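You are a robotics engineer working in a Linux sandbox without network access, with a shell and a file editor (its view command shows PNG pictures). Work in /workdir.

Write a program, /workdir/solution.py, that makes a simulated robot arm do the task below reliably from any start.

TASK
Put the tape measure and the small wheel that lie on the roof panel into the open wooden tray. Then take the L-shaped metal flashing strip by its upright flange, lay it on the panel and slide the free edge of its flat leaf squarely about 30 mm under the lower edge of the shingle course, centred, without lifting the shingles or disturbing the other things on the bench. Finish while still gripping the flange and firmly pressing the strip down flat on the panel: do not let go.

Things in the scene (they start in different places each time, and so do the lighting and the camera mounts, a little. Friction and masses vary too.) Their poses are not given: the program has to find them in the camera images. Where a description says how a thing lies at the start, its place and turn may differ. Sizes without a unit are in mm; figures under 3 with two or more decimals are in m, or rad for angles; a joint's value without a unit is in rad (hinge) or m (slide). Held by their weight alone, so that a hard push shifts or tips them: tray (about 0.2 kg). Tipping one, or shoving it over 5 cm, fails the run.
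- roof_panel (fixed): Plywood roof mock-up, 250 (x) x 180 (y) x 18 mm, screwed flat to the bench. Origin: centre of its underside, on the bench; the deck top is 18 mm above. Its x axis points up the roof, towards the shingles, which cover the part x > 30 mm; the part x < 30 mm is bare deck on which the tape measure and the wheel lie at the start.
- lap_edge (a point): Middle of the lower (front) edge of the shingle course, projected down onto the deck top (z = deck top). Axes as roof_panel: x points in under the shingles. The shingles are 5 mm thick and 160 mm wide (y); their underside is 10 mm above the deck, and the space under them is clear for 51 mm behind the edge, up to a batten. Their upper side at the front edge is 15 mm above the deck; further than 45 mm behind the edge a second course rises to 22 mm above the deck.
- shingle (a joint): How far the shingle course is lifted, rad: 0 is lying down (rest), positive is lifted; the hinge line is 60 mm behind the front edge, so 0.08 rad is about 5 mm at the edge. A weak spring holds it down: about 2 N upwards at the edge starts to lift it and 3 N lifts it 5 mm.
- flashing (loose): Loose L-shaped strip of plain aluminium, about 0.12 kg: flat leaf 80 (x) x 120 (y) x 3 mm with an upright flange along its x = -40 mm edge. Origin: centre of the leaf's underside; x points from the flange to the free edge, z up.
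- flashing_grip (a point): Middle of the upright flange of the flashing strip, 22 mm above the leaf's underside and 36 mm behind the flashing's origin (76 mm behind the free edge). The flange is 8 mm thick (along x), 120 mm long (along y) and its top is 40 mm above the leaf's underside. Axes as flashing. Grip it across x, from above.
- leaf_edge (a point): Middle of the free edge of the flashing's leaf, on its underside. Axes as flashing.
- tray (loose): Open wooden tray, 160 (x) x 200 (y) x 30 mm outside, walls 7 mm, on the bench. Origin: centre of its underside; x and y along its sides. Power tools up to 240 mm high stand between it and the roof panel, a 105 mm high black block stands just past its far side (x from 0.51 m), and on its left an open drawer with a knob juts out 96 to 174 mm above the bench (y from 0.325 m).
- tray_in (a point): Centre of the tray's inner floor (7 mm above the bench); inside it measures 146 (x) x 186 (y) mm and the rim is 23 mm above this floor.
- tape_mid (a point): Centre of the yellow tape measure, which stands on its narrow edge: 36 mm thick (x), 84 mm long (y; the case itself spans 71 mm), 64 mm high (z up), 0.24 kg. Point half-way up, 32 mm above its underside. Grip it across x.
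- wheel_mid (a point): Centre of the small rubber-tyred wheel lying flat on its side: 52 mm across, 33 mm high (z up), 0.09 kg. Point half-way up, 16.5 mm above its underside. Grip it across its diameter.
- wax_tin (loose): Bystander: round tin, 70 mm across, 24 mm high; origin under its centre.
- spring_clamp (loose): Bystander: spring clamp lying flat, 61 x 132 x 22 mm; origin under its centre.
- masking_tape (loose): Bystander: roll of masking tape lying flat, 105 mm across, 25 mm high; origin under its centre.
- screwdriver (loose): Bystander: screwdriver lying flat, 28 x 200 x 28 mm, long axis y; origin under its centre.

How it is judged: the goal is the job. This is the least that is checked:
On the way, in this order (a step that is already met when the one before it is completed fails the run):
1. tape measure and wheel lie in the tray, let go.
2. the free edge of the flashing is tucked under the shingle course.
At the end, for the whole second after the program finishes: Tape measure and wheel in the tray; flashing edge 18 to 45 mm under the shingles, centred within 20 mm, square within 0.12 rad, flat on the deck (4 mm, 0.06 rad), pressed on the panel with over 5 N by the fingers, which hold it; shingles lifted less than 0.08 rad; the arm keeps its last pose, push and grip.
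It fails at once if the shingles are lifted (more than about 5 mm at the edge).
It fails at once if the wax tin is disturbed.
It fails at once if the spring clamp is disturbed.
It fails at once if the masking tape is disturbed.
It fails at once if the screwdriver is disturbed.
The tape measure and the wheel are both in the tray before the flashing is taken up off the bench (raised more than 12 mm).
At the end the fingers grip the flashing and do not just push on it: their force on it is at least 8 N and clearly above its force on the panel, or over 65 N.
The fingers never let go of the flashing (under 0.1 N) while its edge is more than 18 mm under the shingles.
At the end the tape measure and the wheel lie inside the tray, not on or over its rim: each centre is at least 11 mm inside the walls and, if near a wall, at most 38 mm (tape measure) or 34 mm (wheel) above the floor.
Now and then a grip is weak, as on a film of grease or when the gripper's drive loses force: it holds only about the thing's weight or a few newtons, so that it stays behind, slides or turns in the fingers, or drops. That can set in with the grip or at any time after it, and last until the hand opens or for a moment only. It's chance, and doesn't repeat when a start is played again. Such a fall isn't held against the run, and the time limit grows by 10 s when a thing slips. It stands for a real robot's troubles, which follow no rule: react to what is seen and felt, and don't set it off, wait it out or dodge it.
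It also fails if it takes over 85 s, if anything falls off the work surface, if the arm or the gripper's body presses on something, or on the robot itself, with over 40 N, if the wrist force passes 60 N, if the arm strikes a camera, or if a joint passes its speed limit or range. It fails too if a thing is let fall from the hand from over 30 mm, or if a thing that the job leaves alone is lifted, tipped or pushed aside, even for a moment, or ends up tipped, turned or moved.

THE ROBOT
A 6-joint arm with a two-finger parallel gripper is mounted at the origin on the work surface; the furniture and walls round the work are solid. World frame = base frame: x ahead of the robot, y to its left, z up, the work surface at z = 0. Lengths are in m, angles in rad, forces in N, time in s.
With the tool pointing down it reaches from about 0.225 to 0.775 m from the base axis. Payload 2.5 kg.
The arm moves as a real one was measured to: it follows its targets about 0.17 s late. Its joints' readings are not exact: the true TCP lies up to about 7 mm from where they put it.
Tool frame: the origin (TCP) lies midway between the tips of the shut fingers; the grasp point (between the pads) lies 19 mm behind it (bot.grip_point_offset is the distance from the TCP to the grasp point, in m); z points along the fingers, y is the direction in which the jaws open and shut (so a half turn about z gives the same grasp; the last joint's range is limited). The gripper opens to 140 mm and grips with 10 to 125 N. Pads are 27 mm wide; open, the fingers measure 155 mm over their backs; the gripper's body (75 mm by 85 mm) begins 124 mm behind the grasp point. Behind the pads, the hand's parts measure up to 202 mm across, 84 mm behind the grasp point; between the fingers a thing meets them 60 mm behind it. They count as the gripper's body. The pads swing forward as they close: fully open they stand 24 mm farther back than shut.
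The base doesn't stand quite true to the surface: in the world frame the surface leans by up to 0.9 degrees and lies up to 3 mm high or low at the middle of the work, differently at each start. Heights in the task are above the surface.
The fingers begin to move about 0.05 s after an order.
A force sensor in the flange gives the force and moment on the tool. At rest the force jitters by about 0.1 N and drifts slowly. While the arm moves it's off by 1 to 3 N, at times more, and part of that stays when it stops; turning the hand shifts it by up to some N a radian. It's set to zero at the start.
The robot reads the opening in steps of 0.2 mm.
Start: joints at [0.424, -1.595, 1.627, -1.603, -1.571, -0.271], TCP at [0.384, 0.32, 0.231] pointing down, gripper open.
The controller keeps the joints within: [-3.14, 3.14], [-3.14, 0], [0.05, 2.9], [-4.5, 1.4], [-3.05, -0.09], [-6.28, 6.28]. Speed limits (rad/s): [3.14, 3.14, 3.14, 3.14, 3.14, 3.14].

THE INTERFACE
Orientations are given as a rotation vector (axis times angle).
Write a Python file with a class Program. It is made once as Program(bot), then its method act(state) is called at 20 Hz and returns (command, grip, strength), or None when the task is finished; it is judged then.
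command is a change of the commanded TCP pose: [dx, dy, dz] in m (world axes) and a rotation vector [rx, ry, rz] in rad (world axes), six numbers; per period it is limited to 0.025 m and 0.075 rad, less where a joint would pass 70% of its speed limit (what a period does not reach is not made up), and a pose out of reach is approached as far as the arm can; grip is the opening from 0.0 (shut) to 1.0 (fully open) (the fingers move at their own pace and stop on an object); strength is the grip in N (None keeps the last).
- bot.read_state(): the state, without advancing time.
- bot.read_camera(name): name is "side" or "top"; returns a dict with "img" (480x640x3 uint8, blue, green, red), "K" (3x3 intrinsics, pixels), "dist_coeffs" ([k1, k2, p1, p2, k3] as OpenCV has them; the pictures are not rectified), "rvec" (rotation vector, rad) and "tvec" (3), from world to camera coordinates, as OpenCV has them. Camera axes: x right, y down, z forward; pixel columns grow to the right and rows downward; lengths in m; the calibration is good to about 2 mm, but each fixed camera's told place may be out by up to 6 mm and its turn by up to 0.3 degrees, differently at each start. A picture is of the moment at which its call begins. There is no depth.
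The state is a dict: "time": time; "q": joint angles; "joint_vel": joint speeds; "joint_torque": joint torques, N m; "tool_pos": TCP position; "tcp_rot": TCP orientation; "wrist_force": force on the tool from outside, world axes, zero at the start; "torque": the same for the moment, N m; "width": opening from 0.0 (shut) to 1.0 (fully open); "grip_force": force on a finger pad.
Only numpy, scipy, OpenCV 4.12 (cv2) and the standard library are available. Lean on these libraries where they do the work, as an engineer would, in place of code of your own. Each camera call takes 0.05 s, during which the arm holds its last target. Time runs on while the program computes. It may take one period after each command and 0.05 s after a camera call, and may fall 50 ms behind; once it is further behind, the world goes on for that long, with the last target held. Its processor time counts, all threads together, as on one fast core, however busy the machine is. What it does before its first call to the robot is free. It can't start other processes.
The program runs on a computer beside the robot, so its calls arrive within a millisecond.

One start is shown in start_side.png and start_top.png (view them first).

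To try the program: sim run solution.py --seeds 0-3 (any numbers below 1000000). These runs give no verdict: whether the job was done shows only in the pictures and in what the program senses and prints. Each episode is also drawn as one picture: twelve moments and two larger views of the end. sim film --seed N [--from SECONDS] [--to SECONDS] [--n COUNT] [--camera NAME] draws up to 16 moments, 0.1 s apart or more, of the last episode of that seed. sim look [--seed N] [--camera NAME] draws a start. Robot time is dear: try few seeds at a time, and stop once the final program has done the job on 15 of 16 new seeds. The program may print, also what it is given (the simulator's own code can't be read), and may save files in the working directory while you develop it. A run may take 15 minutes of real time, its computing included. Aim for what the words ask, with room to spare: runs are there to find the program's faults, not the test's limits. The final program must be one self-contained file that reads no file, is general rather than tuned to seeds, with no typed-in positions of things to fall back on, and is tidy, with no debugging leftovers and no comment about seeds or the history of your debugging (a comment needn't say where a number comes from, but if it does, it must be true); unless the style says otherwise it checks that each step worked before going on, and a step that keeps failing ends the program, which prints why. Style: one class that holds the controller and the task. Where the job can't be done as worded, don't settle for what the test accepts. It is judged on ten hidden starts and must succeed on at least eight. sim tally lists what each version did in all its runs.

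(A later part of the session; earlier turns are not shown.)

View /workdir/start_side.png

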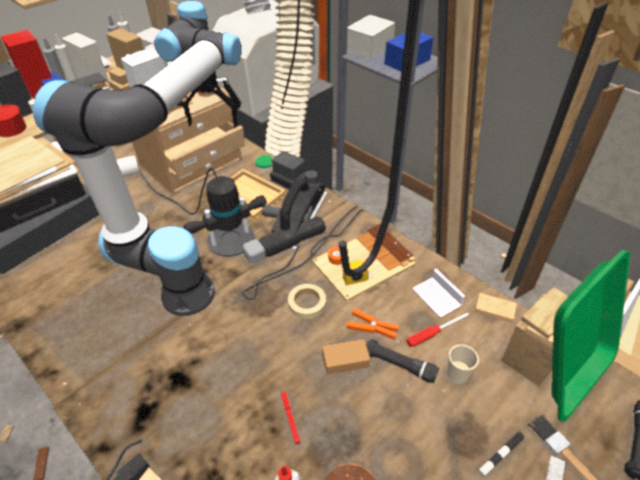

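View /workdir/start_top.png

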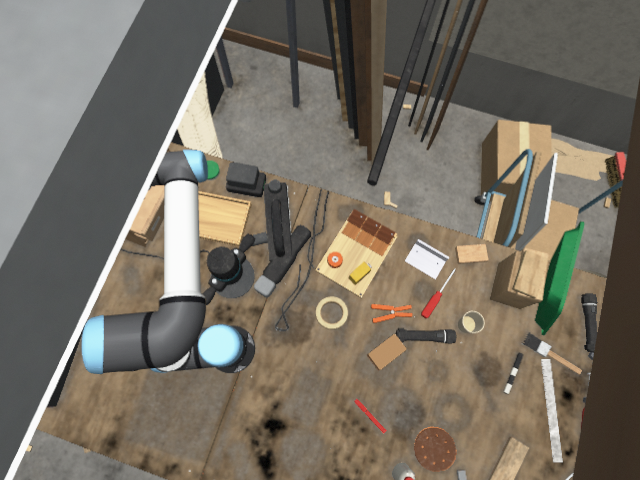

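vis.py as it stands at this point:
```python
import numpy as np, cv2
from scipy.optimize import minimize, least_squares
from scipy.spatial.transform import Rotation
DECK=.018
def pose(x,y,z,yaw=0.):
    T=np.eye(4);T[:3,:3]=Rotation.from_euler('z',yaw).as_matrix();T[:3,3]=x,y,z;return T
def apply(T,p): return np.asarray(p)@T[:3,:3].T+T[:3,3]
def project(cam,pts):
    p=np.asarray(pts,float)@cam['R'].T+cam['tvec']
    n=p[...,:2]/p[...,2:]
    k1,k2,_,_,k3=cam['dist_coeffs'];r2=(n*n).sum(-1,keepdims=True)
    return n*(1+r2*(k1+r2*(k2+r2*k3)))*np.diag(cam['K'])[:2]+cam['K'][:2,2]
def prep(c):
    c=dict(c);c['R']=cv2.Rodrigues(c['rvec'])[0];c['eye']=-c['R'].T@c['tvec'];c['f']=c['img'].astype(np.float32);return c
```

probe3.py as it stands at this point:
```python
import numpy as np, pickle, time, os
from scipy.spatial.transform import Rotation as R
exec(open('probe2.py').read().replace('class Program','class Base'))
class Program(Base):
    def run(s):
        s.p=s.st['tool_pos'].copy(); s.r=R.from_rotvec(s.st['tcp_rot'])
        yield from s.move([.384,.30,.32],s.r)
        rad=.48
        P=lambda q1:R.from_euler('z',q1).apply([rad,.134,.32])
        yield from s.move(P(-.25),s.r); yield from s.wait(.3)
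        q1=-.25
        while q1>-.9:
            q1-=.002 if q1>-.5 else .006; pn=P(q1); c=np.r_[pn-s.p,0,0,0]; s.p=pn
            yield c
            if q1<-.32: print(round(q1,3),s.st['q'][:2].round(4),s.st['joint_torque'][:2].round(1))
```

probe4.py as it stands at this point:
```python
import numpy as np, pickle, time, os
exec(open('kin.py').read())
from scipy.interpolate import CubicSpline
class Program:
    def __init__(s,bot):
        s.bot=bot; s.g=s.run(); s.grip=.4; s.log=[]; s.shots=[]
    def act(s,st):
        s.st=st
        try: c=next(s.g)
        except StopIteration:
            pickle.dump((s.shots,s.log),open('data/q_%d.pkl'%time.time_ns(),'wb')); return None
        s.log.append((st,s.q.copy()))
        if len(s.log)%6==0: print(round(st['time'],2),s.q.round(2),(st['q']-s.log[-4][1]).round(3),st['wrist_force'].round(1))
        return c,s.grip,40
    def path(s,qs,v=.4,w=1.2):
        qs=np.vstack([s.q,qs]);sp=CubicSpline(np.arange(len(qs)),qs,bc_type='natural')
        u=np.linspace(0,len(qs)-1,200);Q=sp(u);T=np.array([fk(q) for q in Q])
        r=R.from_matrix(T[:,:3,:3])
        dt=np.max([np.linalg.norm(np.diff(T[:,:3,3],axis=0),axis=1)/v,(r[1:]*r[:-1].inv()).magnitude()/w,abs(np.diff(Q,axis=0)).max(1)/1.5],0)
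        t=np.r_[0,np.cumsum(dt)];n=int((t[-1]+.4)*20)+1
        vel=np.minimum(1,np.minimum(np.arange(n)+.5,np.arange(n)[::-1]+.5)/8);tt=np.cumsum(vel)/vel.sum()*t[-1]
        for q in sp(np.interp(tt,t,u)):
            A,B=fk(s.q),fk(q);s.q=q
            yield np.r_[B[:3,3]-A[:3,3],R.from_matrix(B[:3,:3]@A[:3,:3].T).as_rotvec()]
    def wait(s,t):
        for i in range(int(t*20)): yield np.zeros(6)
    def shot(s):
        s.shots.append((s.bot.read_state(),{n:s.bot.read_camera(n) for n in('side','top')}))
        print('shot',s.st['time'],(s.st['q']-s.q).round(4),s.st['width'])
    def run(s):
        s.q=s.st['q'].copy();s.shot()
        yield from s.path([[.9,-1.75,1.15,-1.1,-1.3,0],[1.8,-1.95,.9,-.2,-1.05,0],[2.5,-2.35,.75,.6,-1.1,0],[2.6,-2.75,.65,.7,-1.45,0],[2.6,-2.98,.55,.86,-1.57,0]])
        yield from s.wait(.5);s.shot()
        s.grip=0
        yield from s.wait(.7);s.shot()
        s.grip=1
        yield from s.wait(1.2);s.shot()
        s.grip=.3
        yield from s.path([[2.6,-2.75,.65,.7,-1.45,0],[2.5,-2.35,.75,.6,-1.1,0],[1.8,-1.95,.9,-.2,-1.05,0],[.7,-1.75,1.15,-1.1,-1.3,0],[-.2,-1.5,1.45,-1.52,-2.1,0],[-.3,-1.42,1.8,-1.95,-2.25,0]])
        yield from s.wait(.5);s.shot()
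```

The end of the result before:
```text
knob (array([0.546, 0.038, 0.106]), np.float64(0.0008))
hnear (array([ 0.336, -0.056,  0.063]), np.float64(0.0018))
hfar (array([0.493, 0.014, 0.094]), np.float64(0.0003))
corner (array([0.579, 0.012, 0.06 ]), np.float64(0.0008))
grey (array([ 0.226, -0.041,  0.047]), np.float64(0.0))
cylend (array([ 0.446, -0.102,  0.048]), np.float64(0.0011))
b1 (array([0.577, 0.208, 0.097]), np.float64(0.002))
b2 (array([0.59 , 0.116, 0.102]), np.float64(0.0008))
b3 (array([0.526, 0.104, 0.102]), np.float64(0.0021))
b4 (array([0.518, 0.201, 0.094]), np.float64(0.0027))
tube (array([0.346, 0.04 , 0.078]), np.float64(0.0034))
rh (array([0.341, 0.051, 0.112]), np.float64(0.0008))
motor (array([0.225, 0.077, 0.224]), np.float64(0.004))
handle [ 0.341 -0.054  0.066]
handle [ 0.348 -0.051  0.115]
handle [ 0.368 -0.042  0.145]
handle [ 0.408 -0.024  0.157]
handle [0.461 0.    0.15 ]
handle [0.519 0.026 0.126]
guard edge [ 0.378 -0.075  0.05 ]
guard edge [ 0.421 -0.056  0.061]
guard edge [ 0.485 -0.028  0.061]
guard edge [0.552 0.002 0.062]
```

```bash
cd /workdir; cat >> vis.py <<'E'
def sample(img,uv):
    uv=np.asarray(uv,np.float32);flat=uv.reshape(-1,uv.shape[-2],2)
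    out=cv2.remap(img,flat,None,cv2.INTER_LINEAR)
    return out.reshape(uv.shape[:-1]+img.shape[2:])
RES=.004
GRID=np.stack(np.meshgrid(np.arange(-.42,.68,RES),np.arange(-.75,.55,RES),indexing='ij'),-1)
def plan_view(cam,img,z):
    return sample(img,project(cam,np.dstack([GRID,np.full(GRID.shape[:2],z)])))
def box_kernel(lx,ly,yaw,rim=.012):
    n=int(np.hypot(lx,ly)/2/RES+rim/RES*1.5)+1
    g=np.stack(np.meshgrid(*[np.arange(-n,n+1)*RES]*2,indexing='ij'),-1)@pose(0,0,0,yaw)[:2,:2]
    d=(abs(g)-[lx/2,ly/2]).max(-1)
    a,b=(d<0)&(d>-2*rim),(d>=0)&(d<rim)
    return (a/a.sum()-b/b.sum()).astype(np.float32)
def find_box(view,lx,ly,ok):
    best=(-1e9,)
    for yaw in np.arange(-np.pi/2,np.pi/2,np.pi/18):
        r=np.where(ok,cv2.filter2D(view,-1,box_kernel(lx,ly,yaw)),-1e9);i=np.unravel_index(r.argmax(),r.shape)
        best=max(best,(r[i],*GRID[i],yaw))
    return best
def edges(segs,step=.005):
    P,Dn=[],[]
    for a,b in np.array(segs,float)/1000:
        n=max(2,int(np.linalg.norm(b-a)/step));u=(np.arange(n)[:,None]+.5)/n
        P.append(a+u*(b-a));Dn.append(np.tile((b-a)/np.linalg.norm(b-a),(n,1)))
    return np.vstack(P),np.vstack(Dn)
def edge_score(cam,model,Ts,span=1.,signed=False):
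    P,Dn=model;Rm=np.swapaxes(Ts[:,:3,:3],1,2)
    p=P@Rm+Ts[:,None,:3,3];uv=project(cam,p);t=project(cam,p+.001*Dn@Rm)-uv
    n=span*t[...,::-1]*[1,-1]/np.linalg.norm(t,axis=-1,keepdims=True)
    d=np.linalg.norm(sample(cam['f'],uv+n)-sample(cam['f'],uv-n),axis=-1)
    return (d/(d+80)).mean(-1)
def poses(xyw,z):
    xyw=np.atleast_2d(xyw);T=np.tile(np.eye(4),(len(xyw),1,1));c,s=np.cos(xyw[:,2]),np.sin(xyw[:,2])
    T[:,0,0]=T[:,1,1]=c;T[:,1,0]=s;T[:,0,1]=-s;T[:,:2,3]=xyw[:,:2];T[:,2,3]=z;return T
CUBE=np.stack(np.meshgrid(*[np.arange(-2,3)]*3),-1).reshape(-1,3)
def fit_edges(cam,model,xyw,z,step=(.004,.004,.05)):
    xyw=np.array(xyw,float);step=np.array(step)
    for span in(1.6,1.2,1.,1.,1.):
        c=xyw+CUBE*step;s=edge_score(cam,model,poses(c,z),span);xyw=c[s.argmax()];step=step/2
    return xyw,s.max()
PANEL=edges([((-125,-90,18),(25,-90,18)),((-125,90,18),(25,90,18)),((-125,-90,18),(-125,90,18)),((30,-80,31),(30,80,31)),((30,-80,33),(72,-80,33)),((30,80,33),(72,80,33)),((75,-80,37),(75,80,37))])
TRAY=edges([((-80,-100,30),(80,-100,30)),((-80,100,30),(80,100,30)),((-80,-100,30),(-80,100,30)),((80,-100,30),(80,100,30))])
def strip_model(cam,T):
    e=apply(np.linalg.inv(T),cam['eye'])
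    back=-32+max(0,-37*e[0]/e[2])
    s=[((40,-60,2),(40,60,2)),((back,-60,2),(40,-60,2)),((back,60,2),(40,60,2)),((-32,-60,40),(-32,60,40)),((-40,-60,40),(-40,60,40))]
    s.append(((-32,-60,3),(-32,60,3)) if e[0]>0 else ((-40,-60,0),(-40,60,0)))
    return edges(s,.004)
def masks(cam):
    b,g,r=cv2.split(cam['f']+1)
    yellow=np.clip(((g-b)/g-.48)/.14,0,1)*((r-g)/r<.28)*(g>60)
    orange=np.clip(((r-g)/r-.38)/.12,0,1)*((g-b)/g>.2)*(r>120)
    return yellow.astype(np.float32),orange.astype(np.float32)
def find_panel(cam):
    b,g,r=cv2.split(cam['f']+1)
    v=plan_view(cam,(np.clip((r-g)/r,0,.35)*(r>40)).astype(np.float32),.035)
    _,x,y,yaw=find_box(v,.095,.16,GRID[...,1]<9)
    res=[]
    for a in(yaw,yaw+np.pi):
        o=apply(pose(x,y,0,a),[-.0775,0,0]);c=(o[0],o[1],a)
        c,_=fit_edges(cam,PANEL,c,0,(.006,.006,.06));res.append(fit_edges(cam,PANEL,c,0)[::-1])
    return max(res,key=lambda r:r[0])
E
cat > t3.py <<'E'
from vis import *
import pickle,glob,time
D=[pickle.load(open(f,'rb')) for f in sorted(glob.glob('data/p_*'))]
tiles=[];mt=[]
for st,dd in D:
    cam=prep(dd['top']);side=prep(dd['side']);t=time.process_time()
    s,p=find_panel(cam);t1=time.process_time()
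    v=plan_view(cam,cam['f'][...,0].copy(),.005)
    sc,x,y,yaw=find_box(v,.08,.12,(GRID[...,1]<-.1)&(GRID[...,0]>.1))
    res=[]
    for a in(yaw,yaw+np.pi):
        c=(x,y,a)
        for _ in range(2): c,s2=fit_edges(cam,strip_model(cam,pose(c[0],c[1],0,c[2])),c,0)
        c3,s3=fit_edges(side,strip_model(side,pose(c[0],c[1],0,c[2])),c,0,(.007,.007,.02))
        res.append((s2+s3,s2,c,c3))
    res.sort(key=lambda r:-r[0]);f=res[0][2]
    ps,ss=fit_edges(side,PANEL,p,0,(.007,.007,.02))
    print(p.round(3),round(s,2),((ps-p)*1000).round(),'|',round(sc),f.round(3),np.round([res[0][0],res[1][0]],2),((res[0][3]-f)*1000).round(),round(t1-t,2),round(time.process_time()-t1,2))
    im=cv2.resize(cam['img'],None,fx=3,fy=3,interpolation=cv2.INTER_CUBIC)
    for m,c in((PANEL,p),(strip_model(cam,pose(f[0],f[1],0,f[2])),f)):
        for uv in project(cam,apply(pose(c[0],c[1],0,c[2]),m[0])): im[int(uv[1]*3+1.5),int(uv[0]*3+1.5)]=(0,0,255)
    u,v=(project(cam,[.46,-.34,0])*3).astype(int);tiles.append(im[v-150:v+150,u-210:u+230])
    row=[]
    for c in(cam,side):
        y,o=masks(c);u,v=project(c,[.42,-.15,0]).astype(int);row.append((np.dstack([0*y,y,o])*200+c['f']*.2)[v-75:v+75,u-130:u+110])
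    mt.append(np.vstack(row))
cv2.imwrite('o0.png',np.vstack([np.hstack(tiles[i:i+4]) for i in range(0,16,4)]))
cv2.imwrite('o1.png',np.vstack([np.hstack(mt[i:i+8]) for i in range(0,16,8)]).astype(np.uint8))
E
python3 t3.py
```

View /workdir/o0.png

View /workdir/o1.png

```text
[ 0.446 -0.254 -0.118] 0.6 [  3. -14. -20.] | 86 [ 0.445 -0.434  3.026] [1.24 0.75] [  4. -15.   6.] 0.72 0.7
[ 0.475 -0.279 -0.497] 0.61 [-12.   1.  -2.] | 102 [ 0.476 -0.473  3.93 ] [1.25 0.86] [-13.   2.   2.] 0.57 0.71
[ 0.485 -0.251 -0.186] 0.64 [-0.  6.  3.] | 99 [ 0.446 -0.434  3.138] [1.26 0.77] [-0.  7.  0.] 0.7 0.72
[ 0.457 -0.256 -0.394] 0.59 [-3.  2. -8.] | 95 [ 0.436 -0.458  3.273] [1.27 0.77] [-2.  1. -2.] 0.7 0.73
[ 0.443 -0.285 -0.265] 0.55 [-1. -2. -9.] | 99 [ 0.521 -0.478  3.313] [1.27 0.75] [0. 0. 5.] 0.66 0.6
[ 0.459 -0.264 -0.364] 0.58 [ 1. -6.  5.] | 99 [ 0.499 -0.495  3.833] [1.26 0.84] [ 4. -5.  2.] 0.66 0.67
[ 0.467 -0.275 -0.349] 0.51 [ 9.  4. -4.] | 89 [ 0.55  -0.469  3.129] [1.26 0.75] [  9.   4. -11.] 0.61 0.68
[ 0.433 -0.252 -0.186] 0.57 [-0. -4. -4.] | 107 [ 0.494 -0.473  3.519] [1.29 0.8 ] [ 0. -2.  0.] 0.61 0.6
[ 0.458 -0.264 -0.193] 0.61 [-16.   3.   3.] | 91 [ 0.513 -0.447  3.341] [1.24 0.74] [-15.   5.  -2.] 0.76 0.63
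[ 0.47  -0.249 -0.409] 0.6 [-4.  4.  1.] | 86 [ 0.514 -0.485  3.734] [1.24 0.77] [-5.  3. -1.] 0.63 0.78
[ 0.465 -0.272 -0.261] 0.59 [-2.  5. -5.] | 93 [ 0.45  -0.489  3.593] [1.21 0.75] [-3.  5.  3.] 0.72 0.71
[ 0.435 -0.283 -0.223] 0.58 [-2.  2. 10.] | 102 [ 0.493 -0.511  3.407] [1.28 0.8 ] [2. 3. 9.] 0.54 0.66
[ 0.447 -0.264 -0.181] 0.58 [13.  6. 10.] | 94 [ 0.431 -0.472  3.148] [1.24 0.7 ] [15.  6.  5.] 0.72 0.84
[ 0.494 -0.248 -0.398] 0.58 [-18.  -7.  -5.] | 96 [ 0.463 -0.484  3.213] [1.25 0.76] [-18.  -6.   3.] 0.65 0.7
[ 0.466 -0.298 -0.148] 0.57 [-1. -8. -3.] | 99 [ 0.418 -0.479  2.93 ] [1.25 0.75] [-0. -6.  2.] 0.69 0.73
[ 0.474 -0.25  -0.482] 0.54 [-7. -8. -9.] | 86 [ 0.479 -0.496  3.357] [1.24 0.74] [-8. -7. -6.] 0.67 0.71
```

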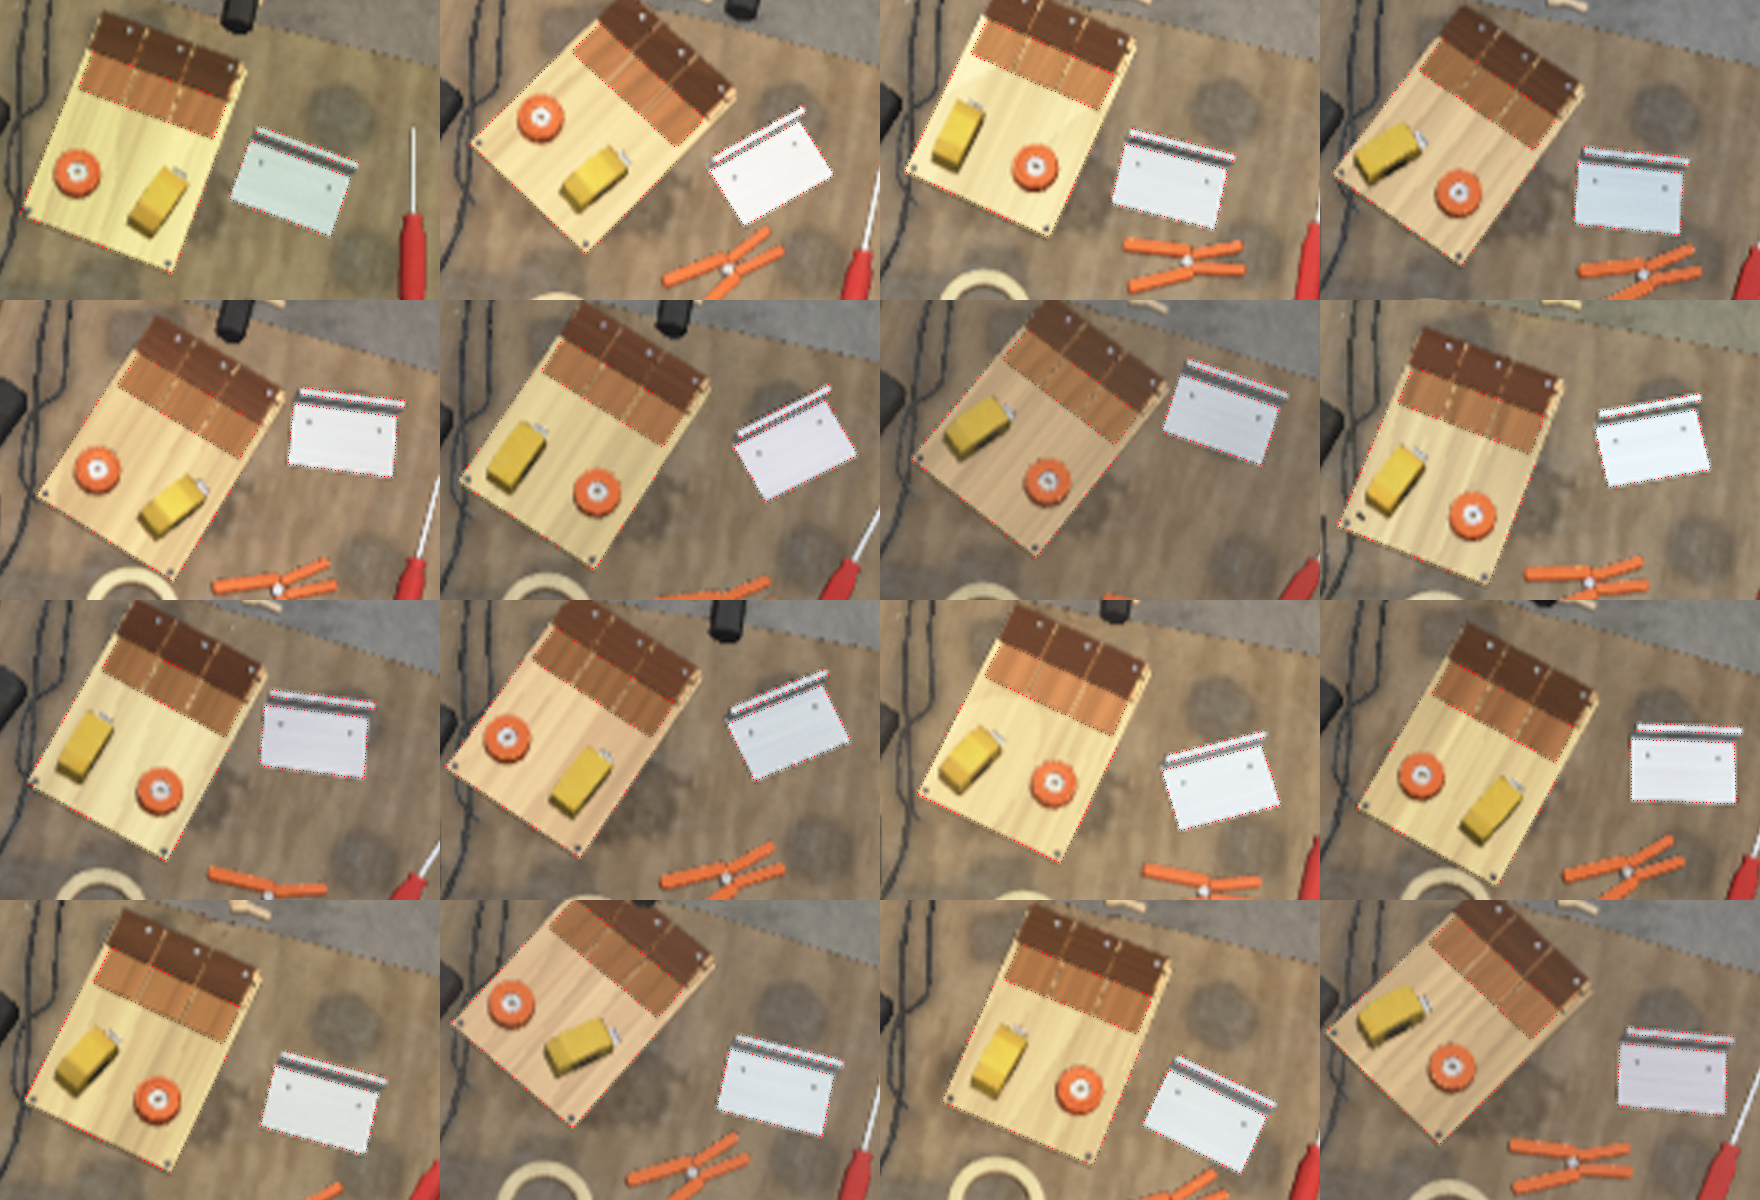

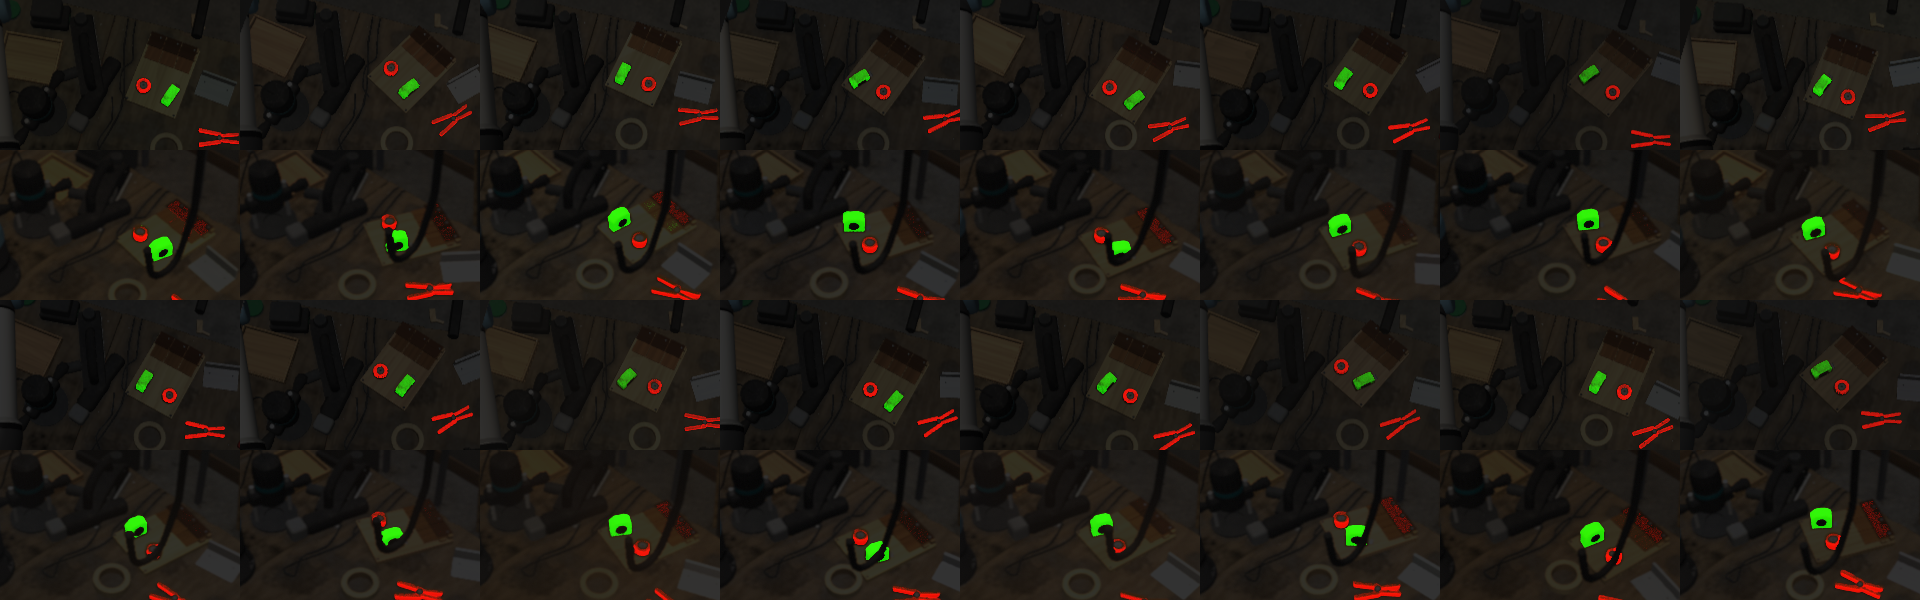

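```bash
cd /workdir; cat >> vis.py <<'E'
cv2.setNumThreads(1)
def coverage(cam,parts,px):
    """soft silhouette of a union of convex parts at pixels px"""
    out=np.zeros(len(px))
    for pts in parts:
        uv=project(cam,pts);h=uv[cv2.convexHull(uv.astype(np.float32),returnPoints=False).ravel()]
        e=np.roll(h,-1,0)-h;n=e[:,::-1]*[1,-1]/np.linalg.norm(e,axis=1,keepdims=True)
        d=(px@n.T-(h*n).sum(1)).max(1)
        out=np.maximum(out,1/(1+np.exp(np.clip(2.5*d,-30,30))))
    return out
TAPE=np.array([(s*x,y,z-32) for x,z in((35.5,0),(35.5,44),(29,57),(16,64)) for s in(1,-1) for y in(18,-18)])/1000
WHEEL=np.array([(r*np.cos(a),r*np.sin(a),z) for r,z in((22,-16.5),(26,-10),(26,10),(22,16.5)) for a in np.arange(16)*np.pi/8])/1000
def blob(mask,lo,hi):
    m=cv2.morphologyEx((mask>.4).astype(np.uint8),cv2.MORPH_CLOSE,np.ones((3,3),np.uint8))
    best=None
    for c in cv2.findContours(m,cv2.RETR_EXTERNAL,cv2.CHAIN_APPROX_NONE)[0]:
        h=cv2.convexHull(c);a=cv2.contourArea(h)
        if lo<a<hi and cv2.contourArea(c)>.7*a and max(cv2.minAreaRect(h)[1])<32 and(best is None or a>best[0]): best=a,c
    return best
def on_plane(cam,uv,z):
    n=cv2.undistortPoints(np.array([[uv]],float),cam['K'],cam['dist_coeffs']).ravel();v=cam['R'].T@[*n,1]
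    return cam['eye']+v*(z-cam['eye'][2])/v[2]
def fit_blob(cam,mask,c,pts,z):
    m=np.zeros(mask.shape,np.float32);cv2.drawContours(m,[c],-1,1,-1)
    x,y,w,h=cv2.boundingRect(c);px=np.mgrid[x-4:x+w+4,y-4:y+h+4].reshape(2,-1).T
    obs=m[px[:,1],px[:,0]];(u,v),(a,b),ang=cv2.minAreaRect(c);ang=np.radians(ang+90*(a<b))
    p=on_plane(cam,(u,v),z);d=on_plane(cam,(u+np.cos(ang),v+np.sin(ang)),z)-p
    r=least_squares(lambda k:coverage(cam,[apply(pose(k[0],k[1],z,k[2]),pts)],px)-obs,[p[0],p[1],np.arctan2(d[1],d[0])],x_scale=[.003,.003,.1],max_nfev=12)
    return r.x,2*r.cost/obs.sum()
E
cat > t4.py <<'E'
from vis import *
import pickle,glob,time
D=[pickle.load(open(f,'rb')) for f in sorted(glob.glob('data/p_*'))]
out=[];tiles=[]
for st,dd in D:
    cam=prep(dd['top']);t=time.process_time();s,p=find_panel(cam);t1=time.process_time()
    y,o=masks(cam);a=blob(y,120,600);b=blob(o,100,330)
    tp,e1=fit_blob(cam,y,a[1],TAPE,.05);wh,e2=fit_blob(cam,o,b[1],WHEEL,.0345);tp[2]=(tp[2]+np.pi/2)%np.pi-np.pi/2
    t2=time.process_time()
    v=plan_view(cam,cam['f'][...,2]-cam['f'][...,0],.02)
    sc,x,yy,yaw=find_box(v,.16,.2,(GRID[...,1]>.05)&(GRID[...,0]>.15))
    tr,s3=fit_edges(cam,TRAY,(x,yy,yaw),0,(.006,.006,.06))
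    v=plan_view(cam,cam['f'][...,0].copy(),.005)
    sc,x,y,yaw=find_box(v,.08,.12,(GRID[...,1]<-.1)&(GRID[...,0]>.1));c=(x,y,yaw+np.pi)
    for _ in range(2): c,s2=fit_edges(cam,strip_model(cam,pose(c[0],c[1],0,c[2])),c,0)
    lat=lambda p:round(p[0]*np.sin(.34)+p[1]*np.cos(.34),3)
    G=apply(pose(*c[:2],0,c[2]),[-.036,0,0])
    print(tp.round(3),a[0],round(e1,2),wh[:2].round(3),b[0],round(e2,2),'lat',lat(tp),lat(wh),lat(apply(pose(*p[:2],0,p[2]),[-.016,0,0])),'tray',tr.round(3),round(s3,2),'rG',np.hypot(*G[:2]).round(3),round(t1-t,2),round(t2-t1,2))
    out.append(dict(panel=p,tape=tp,wheel=wh,tray=tr,strip=c))
    im=cv2.resize(cam['img'],None,fx=3,fy=3,interpolation=cv2.INTER_CUBIC)
    for uv in np.vstack([project(cam,apply(pose(*tr[:2],0,tr[2]),TRAY[0])),project(cam,apply(pose(*tp[:2],.05,tp[2]),TAPE)),project(cam,apply(pose(*wh[:2],.0345,0),WHEEL))]): im[int(uv[1]*3+1.5),int(uv[0]*3+1.5)]=(255,0,0)
    u,v=(project(cam,[.42,0,0])*3).astype(int);tiles.append(im[v-130:v+140,u-280:u+320])
pickle.dump(out,open('data/scenes.pkl','wb'))
cv2.imwrite('o0.png',np.vstack([np.hstack(tiles[i:i+3]) for i in range(0,15,3)]))
E
python3 t4.py
```

View /workdir/o0.png

```text
[ 0.377 -0.294 -0.269] 208.0 0.21 [ 0.39  -0.201] 159.0 0.11 lat -0.151 -0.059 -0.094 tray [ 0.387  0.192 -1.169] 0.33 rG 0.65 0.68 0.05
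[ 0.399 -0.285 -0.488] 219.0 0.3 [ 0.453 -0.21 ] 156.0 0.11 lat -0.136 -0.047 -0.102 tray [ 0.404  0.191 -1.357] 0.35 rG 0.672 0.69 0.05
[ 0.427 -0.19  -0.063] 198.0 0.26 [ 0.415 -0.283] 148.0 0.15 lat -0.037 -0.128 -0.077 tray [ 0.4    0.188 -1.158] 0.37 rG 0.649 0.82 0.06
[ 0.405 -0.183 -0.624] 224.5 0.36 [ 0.383 -0.271] 152.5 0.14 lat -0.037 -0.128 -0.088 tray [ 0.393  0.188 -1.154] 0.34 rG 0.654 0.72 0.05
[ 0.371 -0.313 -0.464] 202.0 0.31 [ 0.39  -0.223] 157.5 0.12 lat -0.171 -0.08 -0.122 tray [ 0.396  0.183 -1.394] 0.33 rG 0.73 0.65 0.07
[ 0.408 -0.196 -0.275] 219.5 0.27 [ 0.391 -0.29 ] 158.0 0.14 lat -0.048 -0.143 -0.096 tray [ 0.69   0.334 -0.004] 0.35 rG 0.708 0.7 0.04
[ 0.432 -0.207 -0.316] 170.0 0.58 [ 0.401 -0.303] 148.0 0.15 lat -0.051 -0.152 -0.103 tray [ 0.39   0.197 -1.263] 0.33 rG 0.75 0.66 0.05
[ 0.383 -0.195 -0.314] 214.0 0.28 [ 0.363 -0.286] 158.0 0.12 lat -0.056 -0.149 -0.096 tray [ 0.398  0.194 -1.435] 0.36 rG 0.7 0.72 0.06
[ 0.406 -0.203 -0.095] 200.5 0.25 [ 0.388 -0.297] 151.5 0.15 lat -0.056 -0.151 -0.098 tray [ 0.406  0.188 -1.405] 0.32 rG 0.703 0.65 0.05
[ 0.396 -0.268 -0.34 ] 215.5 0.27 [ 0.432 -0.179] 153.0 0.14 lat -0.121 -0.025 -0.077 tray [ 0.422  0.22  -0.085] 0.46 rG 0.716 0.63 0.05
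[ 0.412 -0.207 -0.34 ] 193.5 0.43 [ 0.405 -0.304] 149.0 0.14 lat -0.058 -0.151 -0.103 tray [ 0.433  0.203 -1.165] 0.29 rG 0.676 0.65 0.05
[ 0.367 -0.314 -0.326] 198.5 0.25 [ 0.385 -0.228] 150.0 0.15 lat -0.173 -0.087 -0.123 tray [ 0.4    0.175 -1.192] 0.33 rG 0.729 0.64 0.04
[ 0.397 -0.21  -0.322] 218.5 0.32 [ 0.379 -0.295] 155.5 0.15 lat -0.066 -0.152 -0.102 tray [ 0.389  0.172 -1.15 ] 0.38 rG 0.664 0.64 0.06
[ 0.427 -0.261 -0.544] 193.0 0.52 [ 0.452 -0.176] 157.5 0.12 lat -0.104 -0.015 -0.068 tray [ 0.401  0.204 -1.24 ] 0.32 rG 0.694 0.78 0.06
[ 0.408 -0.242 -0.145] 208.5 0.24 [ 0.402 -0.335] 167.0 0.1 lat -0.092 -0.182 -0.129 tray [ 0.394  0.185 -1.192] 0.35 rG 0.665 0.75 0.06
[ 0.437 -0.179 -0.41 ] 187.0 0.61 [ 0.405 -0.261] 151.0 0.19 lat -0.022 -0.111 -0.075 tray [ 0.392  0.201 -1.263] 0.32 rG 0.71 0.75 0.07
```

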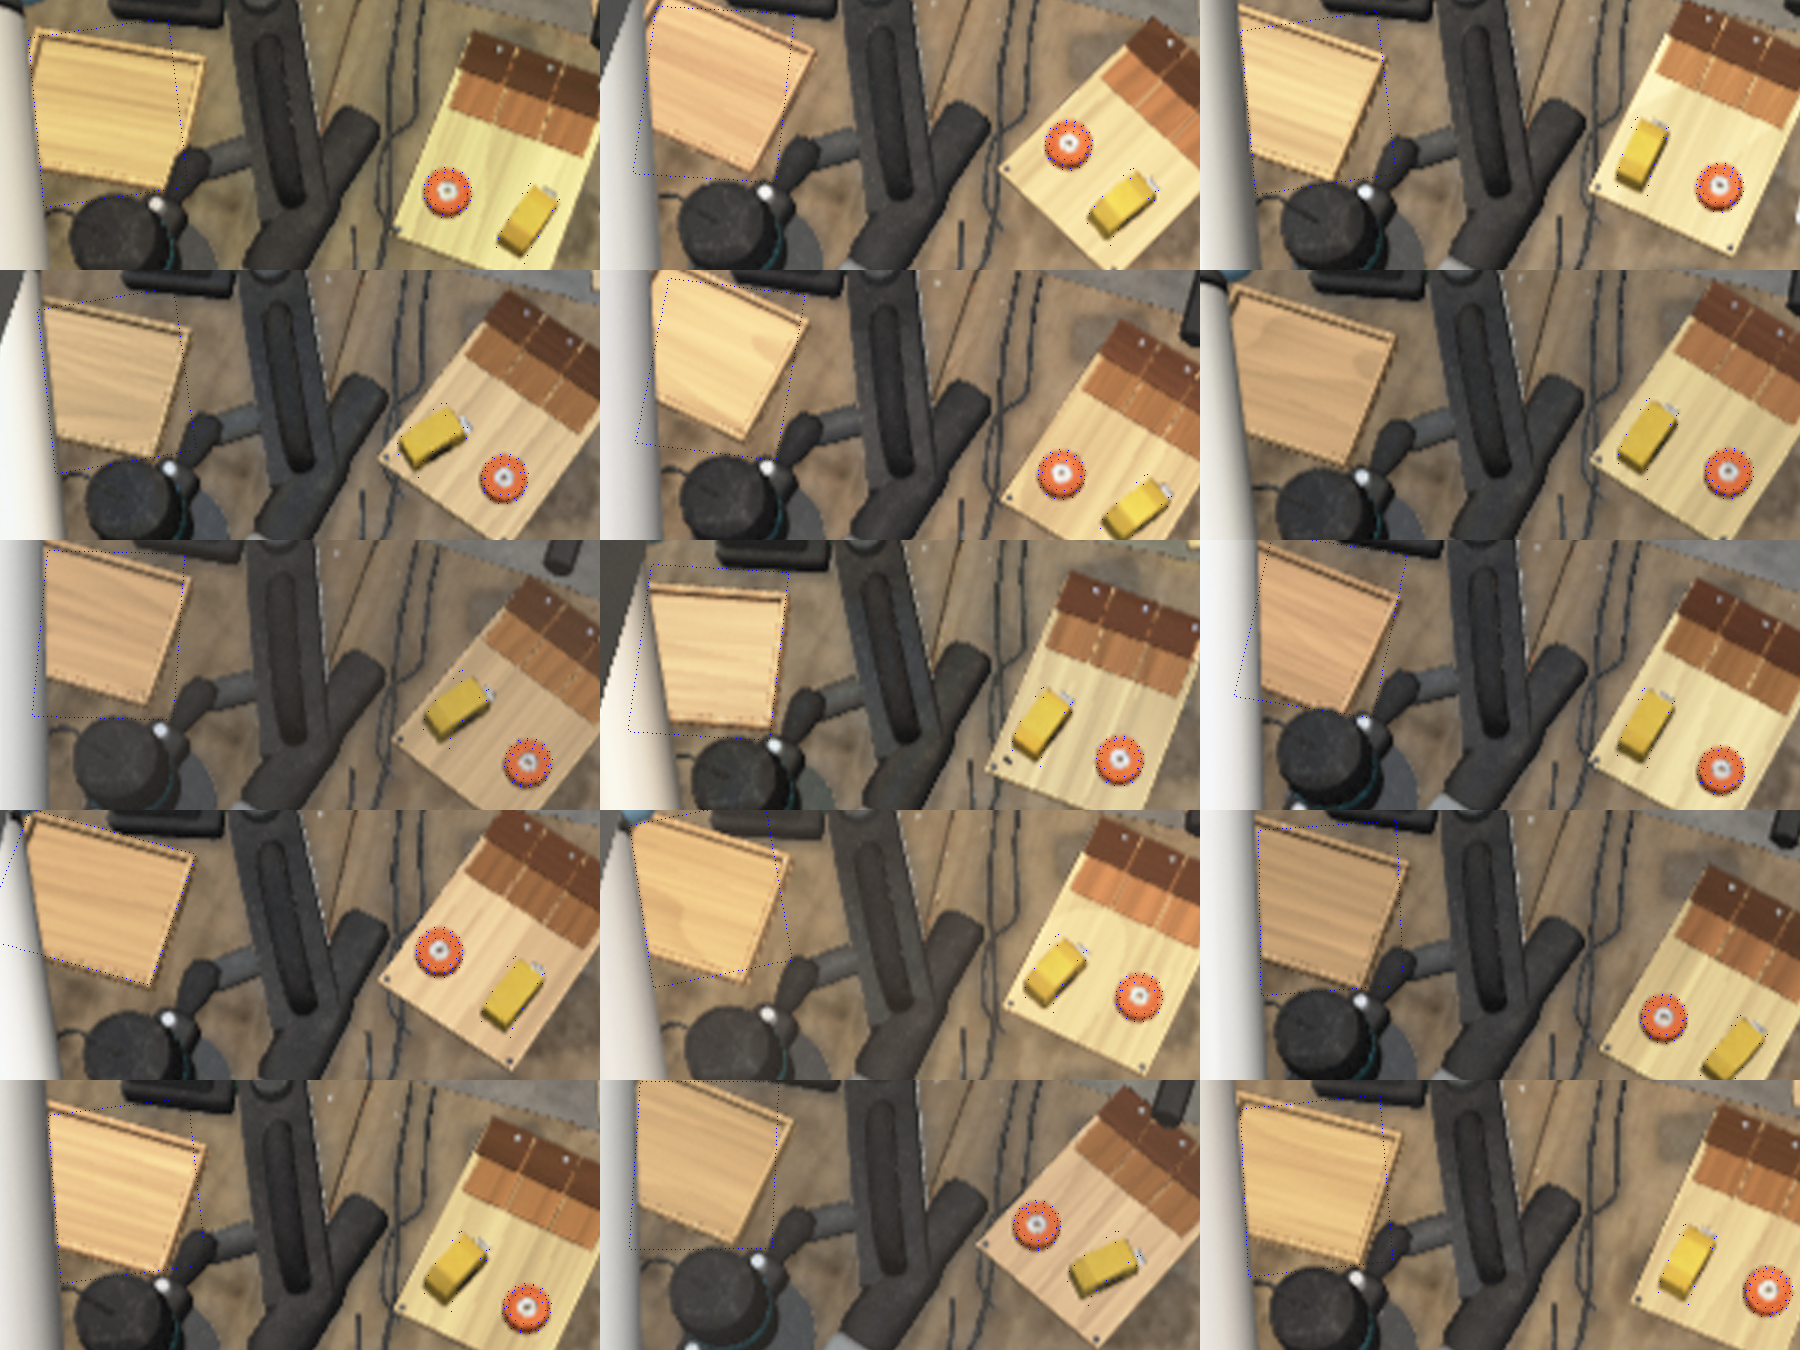

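```bash
cd /workdir; cat > probe5.py <<'E'
exec(open('probe4.py').read().replace('class Program','class Base').replace("if len(s.log)%6==0: print","if 0: print"))
class Program(Base):
    def run(s):
        s.q=s.st['q'].copy();s.grip=.3
        yield from s.path([[.1,-1.6,1.35,-1.35,-1.57,0],[-.325,-1.6,1.35,-1.35,-1.57,0]],.45)
        for i in range(100):
            q=s.q-[.0015,0,0,0,0,0];A,B=fk(s.q),fk(q);s.q=q
            yield np.r_[B[:3,3]-A[:3,3],R.from_matrix(B[:3,:3]@A[:3,:3].T).as_rotvec()]
            if i==8: t0=s.st['joint_torque'][0]
            if i>8 and s.st['joint_torque'][0]<t0-.35: print('contact at',s.st['q'][0].round(4));return
E
cat > probe6.py <<'E'
exec(open('probe4.py').read().replace('class Program','class Base').replace("if len(s.log)%6==0: print","if 0: print"))
def ikn(p,q0):
    f=lambda q:np.r_[fk(q)[:3,3]-p,fk(q)[:2,2],q[5]]
    return least_squares(f,q0).x
class Program(Base):
    def __init__(s,bot):
        Base.__init__(s,bot);s.qs=[ikn([-.17,.33,.2],[1.7,-1.6,1.9,-1.8,-1.57,0]),ikn([-.17,.33,.016],[1.7,-1.6,2.2,-2.2,-1.57,0])]
    def run(s):
        s.q=s.st['q'].copy();s.grip=0
        yield from s.path([[1.,-1.8,1.7,-1.5,-1.57,0]]+s.qs)
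        yield from s.wait(.4);s.shot()
        f0=s.st['wrist_force'].copy();z=.016;hit=0
        for i in range(100):
            f=s.st['wrist_force']-f0
            print(round(z*1000,1),round(s.st['tool_pos'][2]*1000,2),f.round(1))
            dz=-.0005
            if f[2]>4 or hit: hit+=1;dz=0 if hit<12 else .0002
            if hit>25: return
            z+=dz
            yield np.r_[0,0,dz,0,0,0]
E
sim run probe5.py --seeds 3-10 | grep -E "contact|stopped|ran"; sim run probe6.py --seeds 3
```

```text
seed 3: ran (5.45 s)
    contact at -0.4028
seed 4: ran (3.2 s)
    contact at -0.3712
seed 5: ran (3.51 s)
    contact at -0.3802
seed 6: ran (3.15 s)
    contact at -0.3683
seed 7: ran (3.37 s)
    contact at -0.3743
seed 8: ran (3.7 s)
    contact at -0.3862
seed 9: ran (3.87 s)
    contact at -0.3878
seed 10: ran (3.21 s)
    contact at -0.3698
seed 3: stopped at 5.48 s: the force at the wrist passed 60 N (5.48 s)
  peaks (forces smoothed over 0.04 s; joint_speed as a share of its limit): {'wrist_N': 60.55, 'joint_speed': 0.35}
  printed:
    shot 2.85 [ 0.0001 -0.0002 -0.0003  0.0006 -0.     -0.    ] -0.0
    16.0 16.14 [0. 0. 0.]
    15.5 16.01 [-0.4 -0.1  0.1]
    15.0 15.94 [-0.2  0.1  0.2]
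    14.5 15.7 [-0.2 -0.4  0.2]
    14.0 15.36 [ 0.1 -0.1  0.1]
    13.5 14.96 [0.1 0.1 0.1]
    13.0 14.5 [ 0.1  0.1 -0.1]
    12.5 14.03 [ 0.  -0.1 -0. ]
    12.0 13.54 [-0.2  0.   0. ]
    11.5 13.06 [-0.1 -0.1 -0.2]
    11.0 12.56 [-0.3 -0.2  0.1]
    10.5 12.05 [-0.2 -0.1 -0.1]
    10.0 11.56 [-0.2  0.2  0.5]
    9.5 11.05 [-0.5  0.2  0. ]
    9.0 10.56 [-0.1 -0.2  0. ]
    8.5 10.07 [-0.4  0.  -0.2]
    8.0 9.56 [-0.3  0.6 -0.1]
    7.5 9.06 [-0.   0.2  0. ]
    7.0 8.56 [-0.3 -0.   0. ]
    6.5 8.06 [-0.1  0.2  0.3]
    6.0 7.56 [ 0.2  0.2 -0.1]
    5.5 7.06 [0.1 0.3 0.2]
    5.0 6.55 [-0.4  0.2  0.2]
    4.5 6.06 [-0.4  0.3  0.3]
    4.0 5.56 [ 0.1  0.  -0. ]
    3.5 5.07 [0.3 0.  0.3]
    3.0 4.56 [-0.2  0.5  0.1]
    2.5 4.07 [0.  0.3 0.4]
    2.0 3.56 [-0.6  0.  -0.2]
    1.5 3.06 [-0.1  0.   0.4]
    1.0 2.56 [-0.3 -0.1  0.3]
    0.5 2.05 [-0.5  0.   0.2]
    -0.0 1.55 [-0.2  0.1  0.3]
    -0.5 1.06 [-0.  -0.2  0.4]
    -1.0 0.56 [-0.2  0.3  0.3]
    -1.5 0.06 [-0.2  0.5  0.6]
    -2.0 -0.44 [0.  0.1 0.2]
    -2.5 -0.93 [-0.3  0.1 -0.1]
    -3.0 -1.43 [-0.4  0.5 -0.1]
    -3.5 -1.94 [-0.6  0.2  0.1]
    -4.0 -2.44 [-0.7  0.3  0.2]
    -4.5 -2.94 [-0.4  0.2 -0.5]
    -5.0 -3.44 [ 0.   0.1 -0.2]
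    -5.5 -3.94 [ 0.2 -0.1  0.1]
    -6.0 -4.44 [ 0.1  0.1 -0.2]
    -6.5 -4.93 [ 0.   0.  -0.3]
    -7.0 -5.43 [-0.1  0.2 -0.1]
    -7.5 -5.88 [ 0.9 -5.3 14.7]
    -7.5 -6.05 [  3.  -15.4  37.4]
    -7.5 -6.12 [  3.7 -21.8  50.8]
    -7.5 -6.16 [  4.5 -24.9  57.6]
seed 3 drawn, picture: /workdir/pics/film_30_3.png
1 run
```

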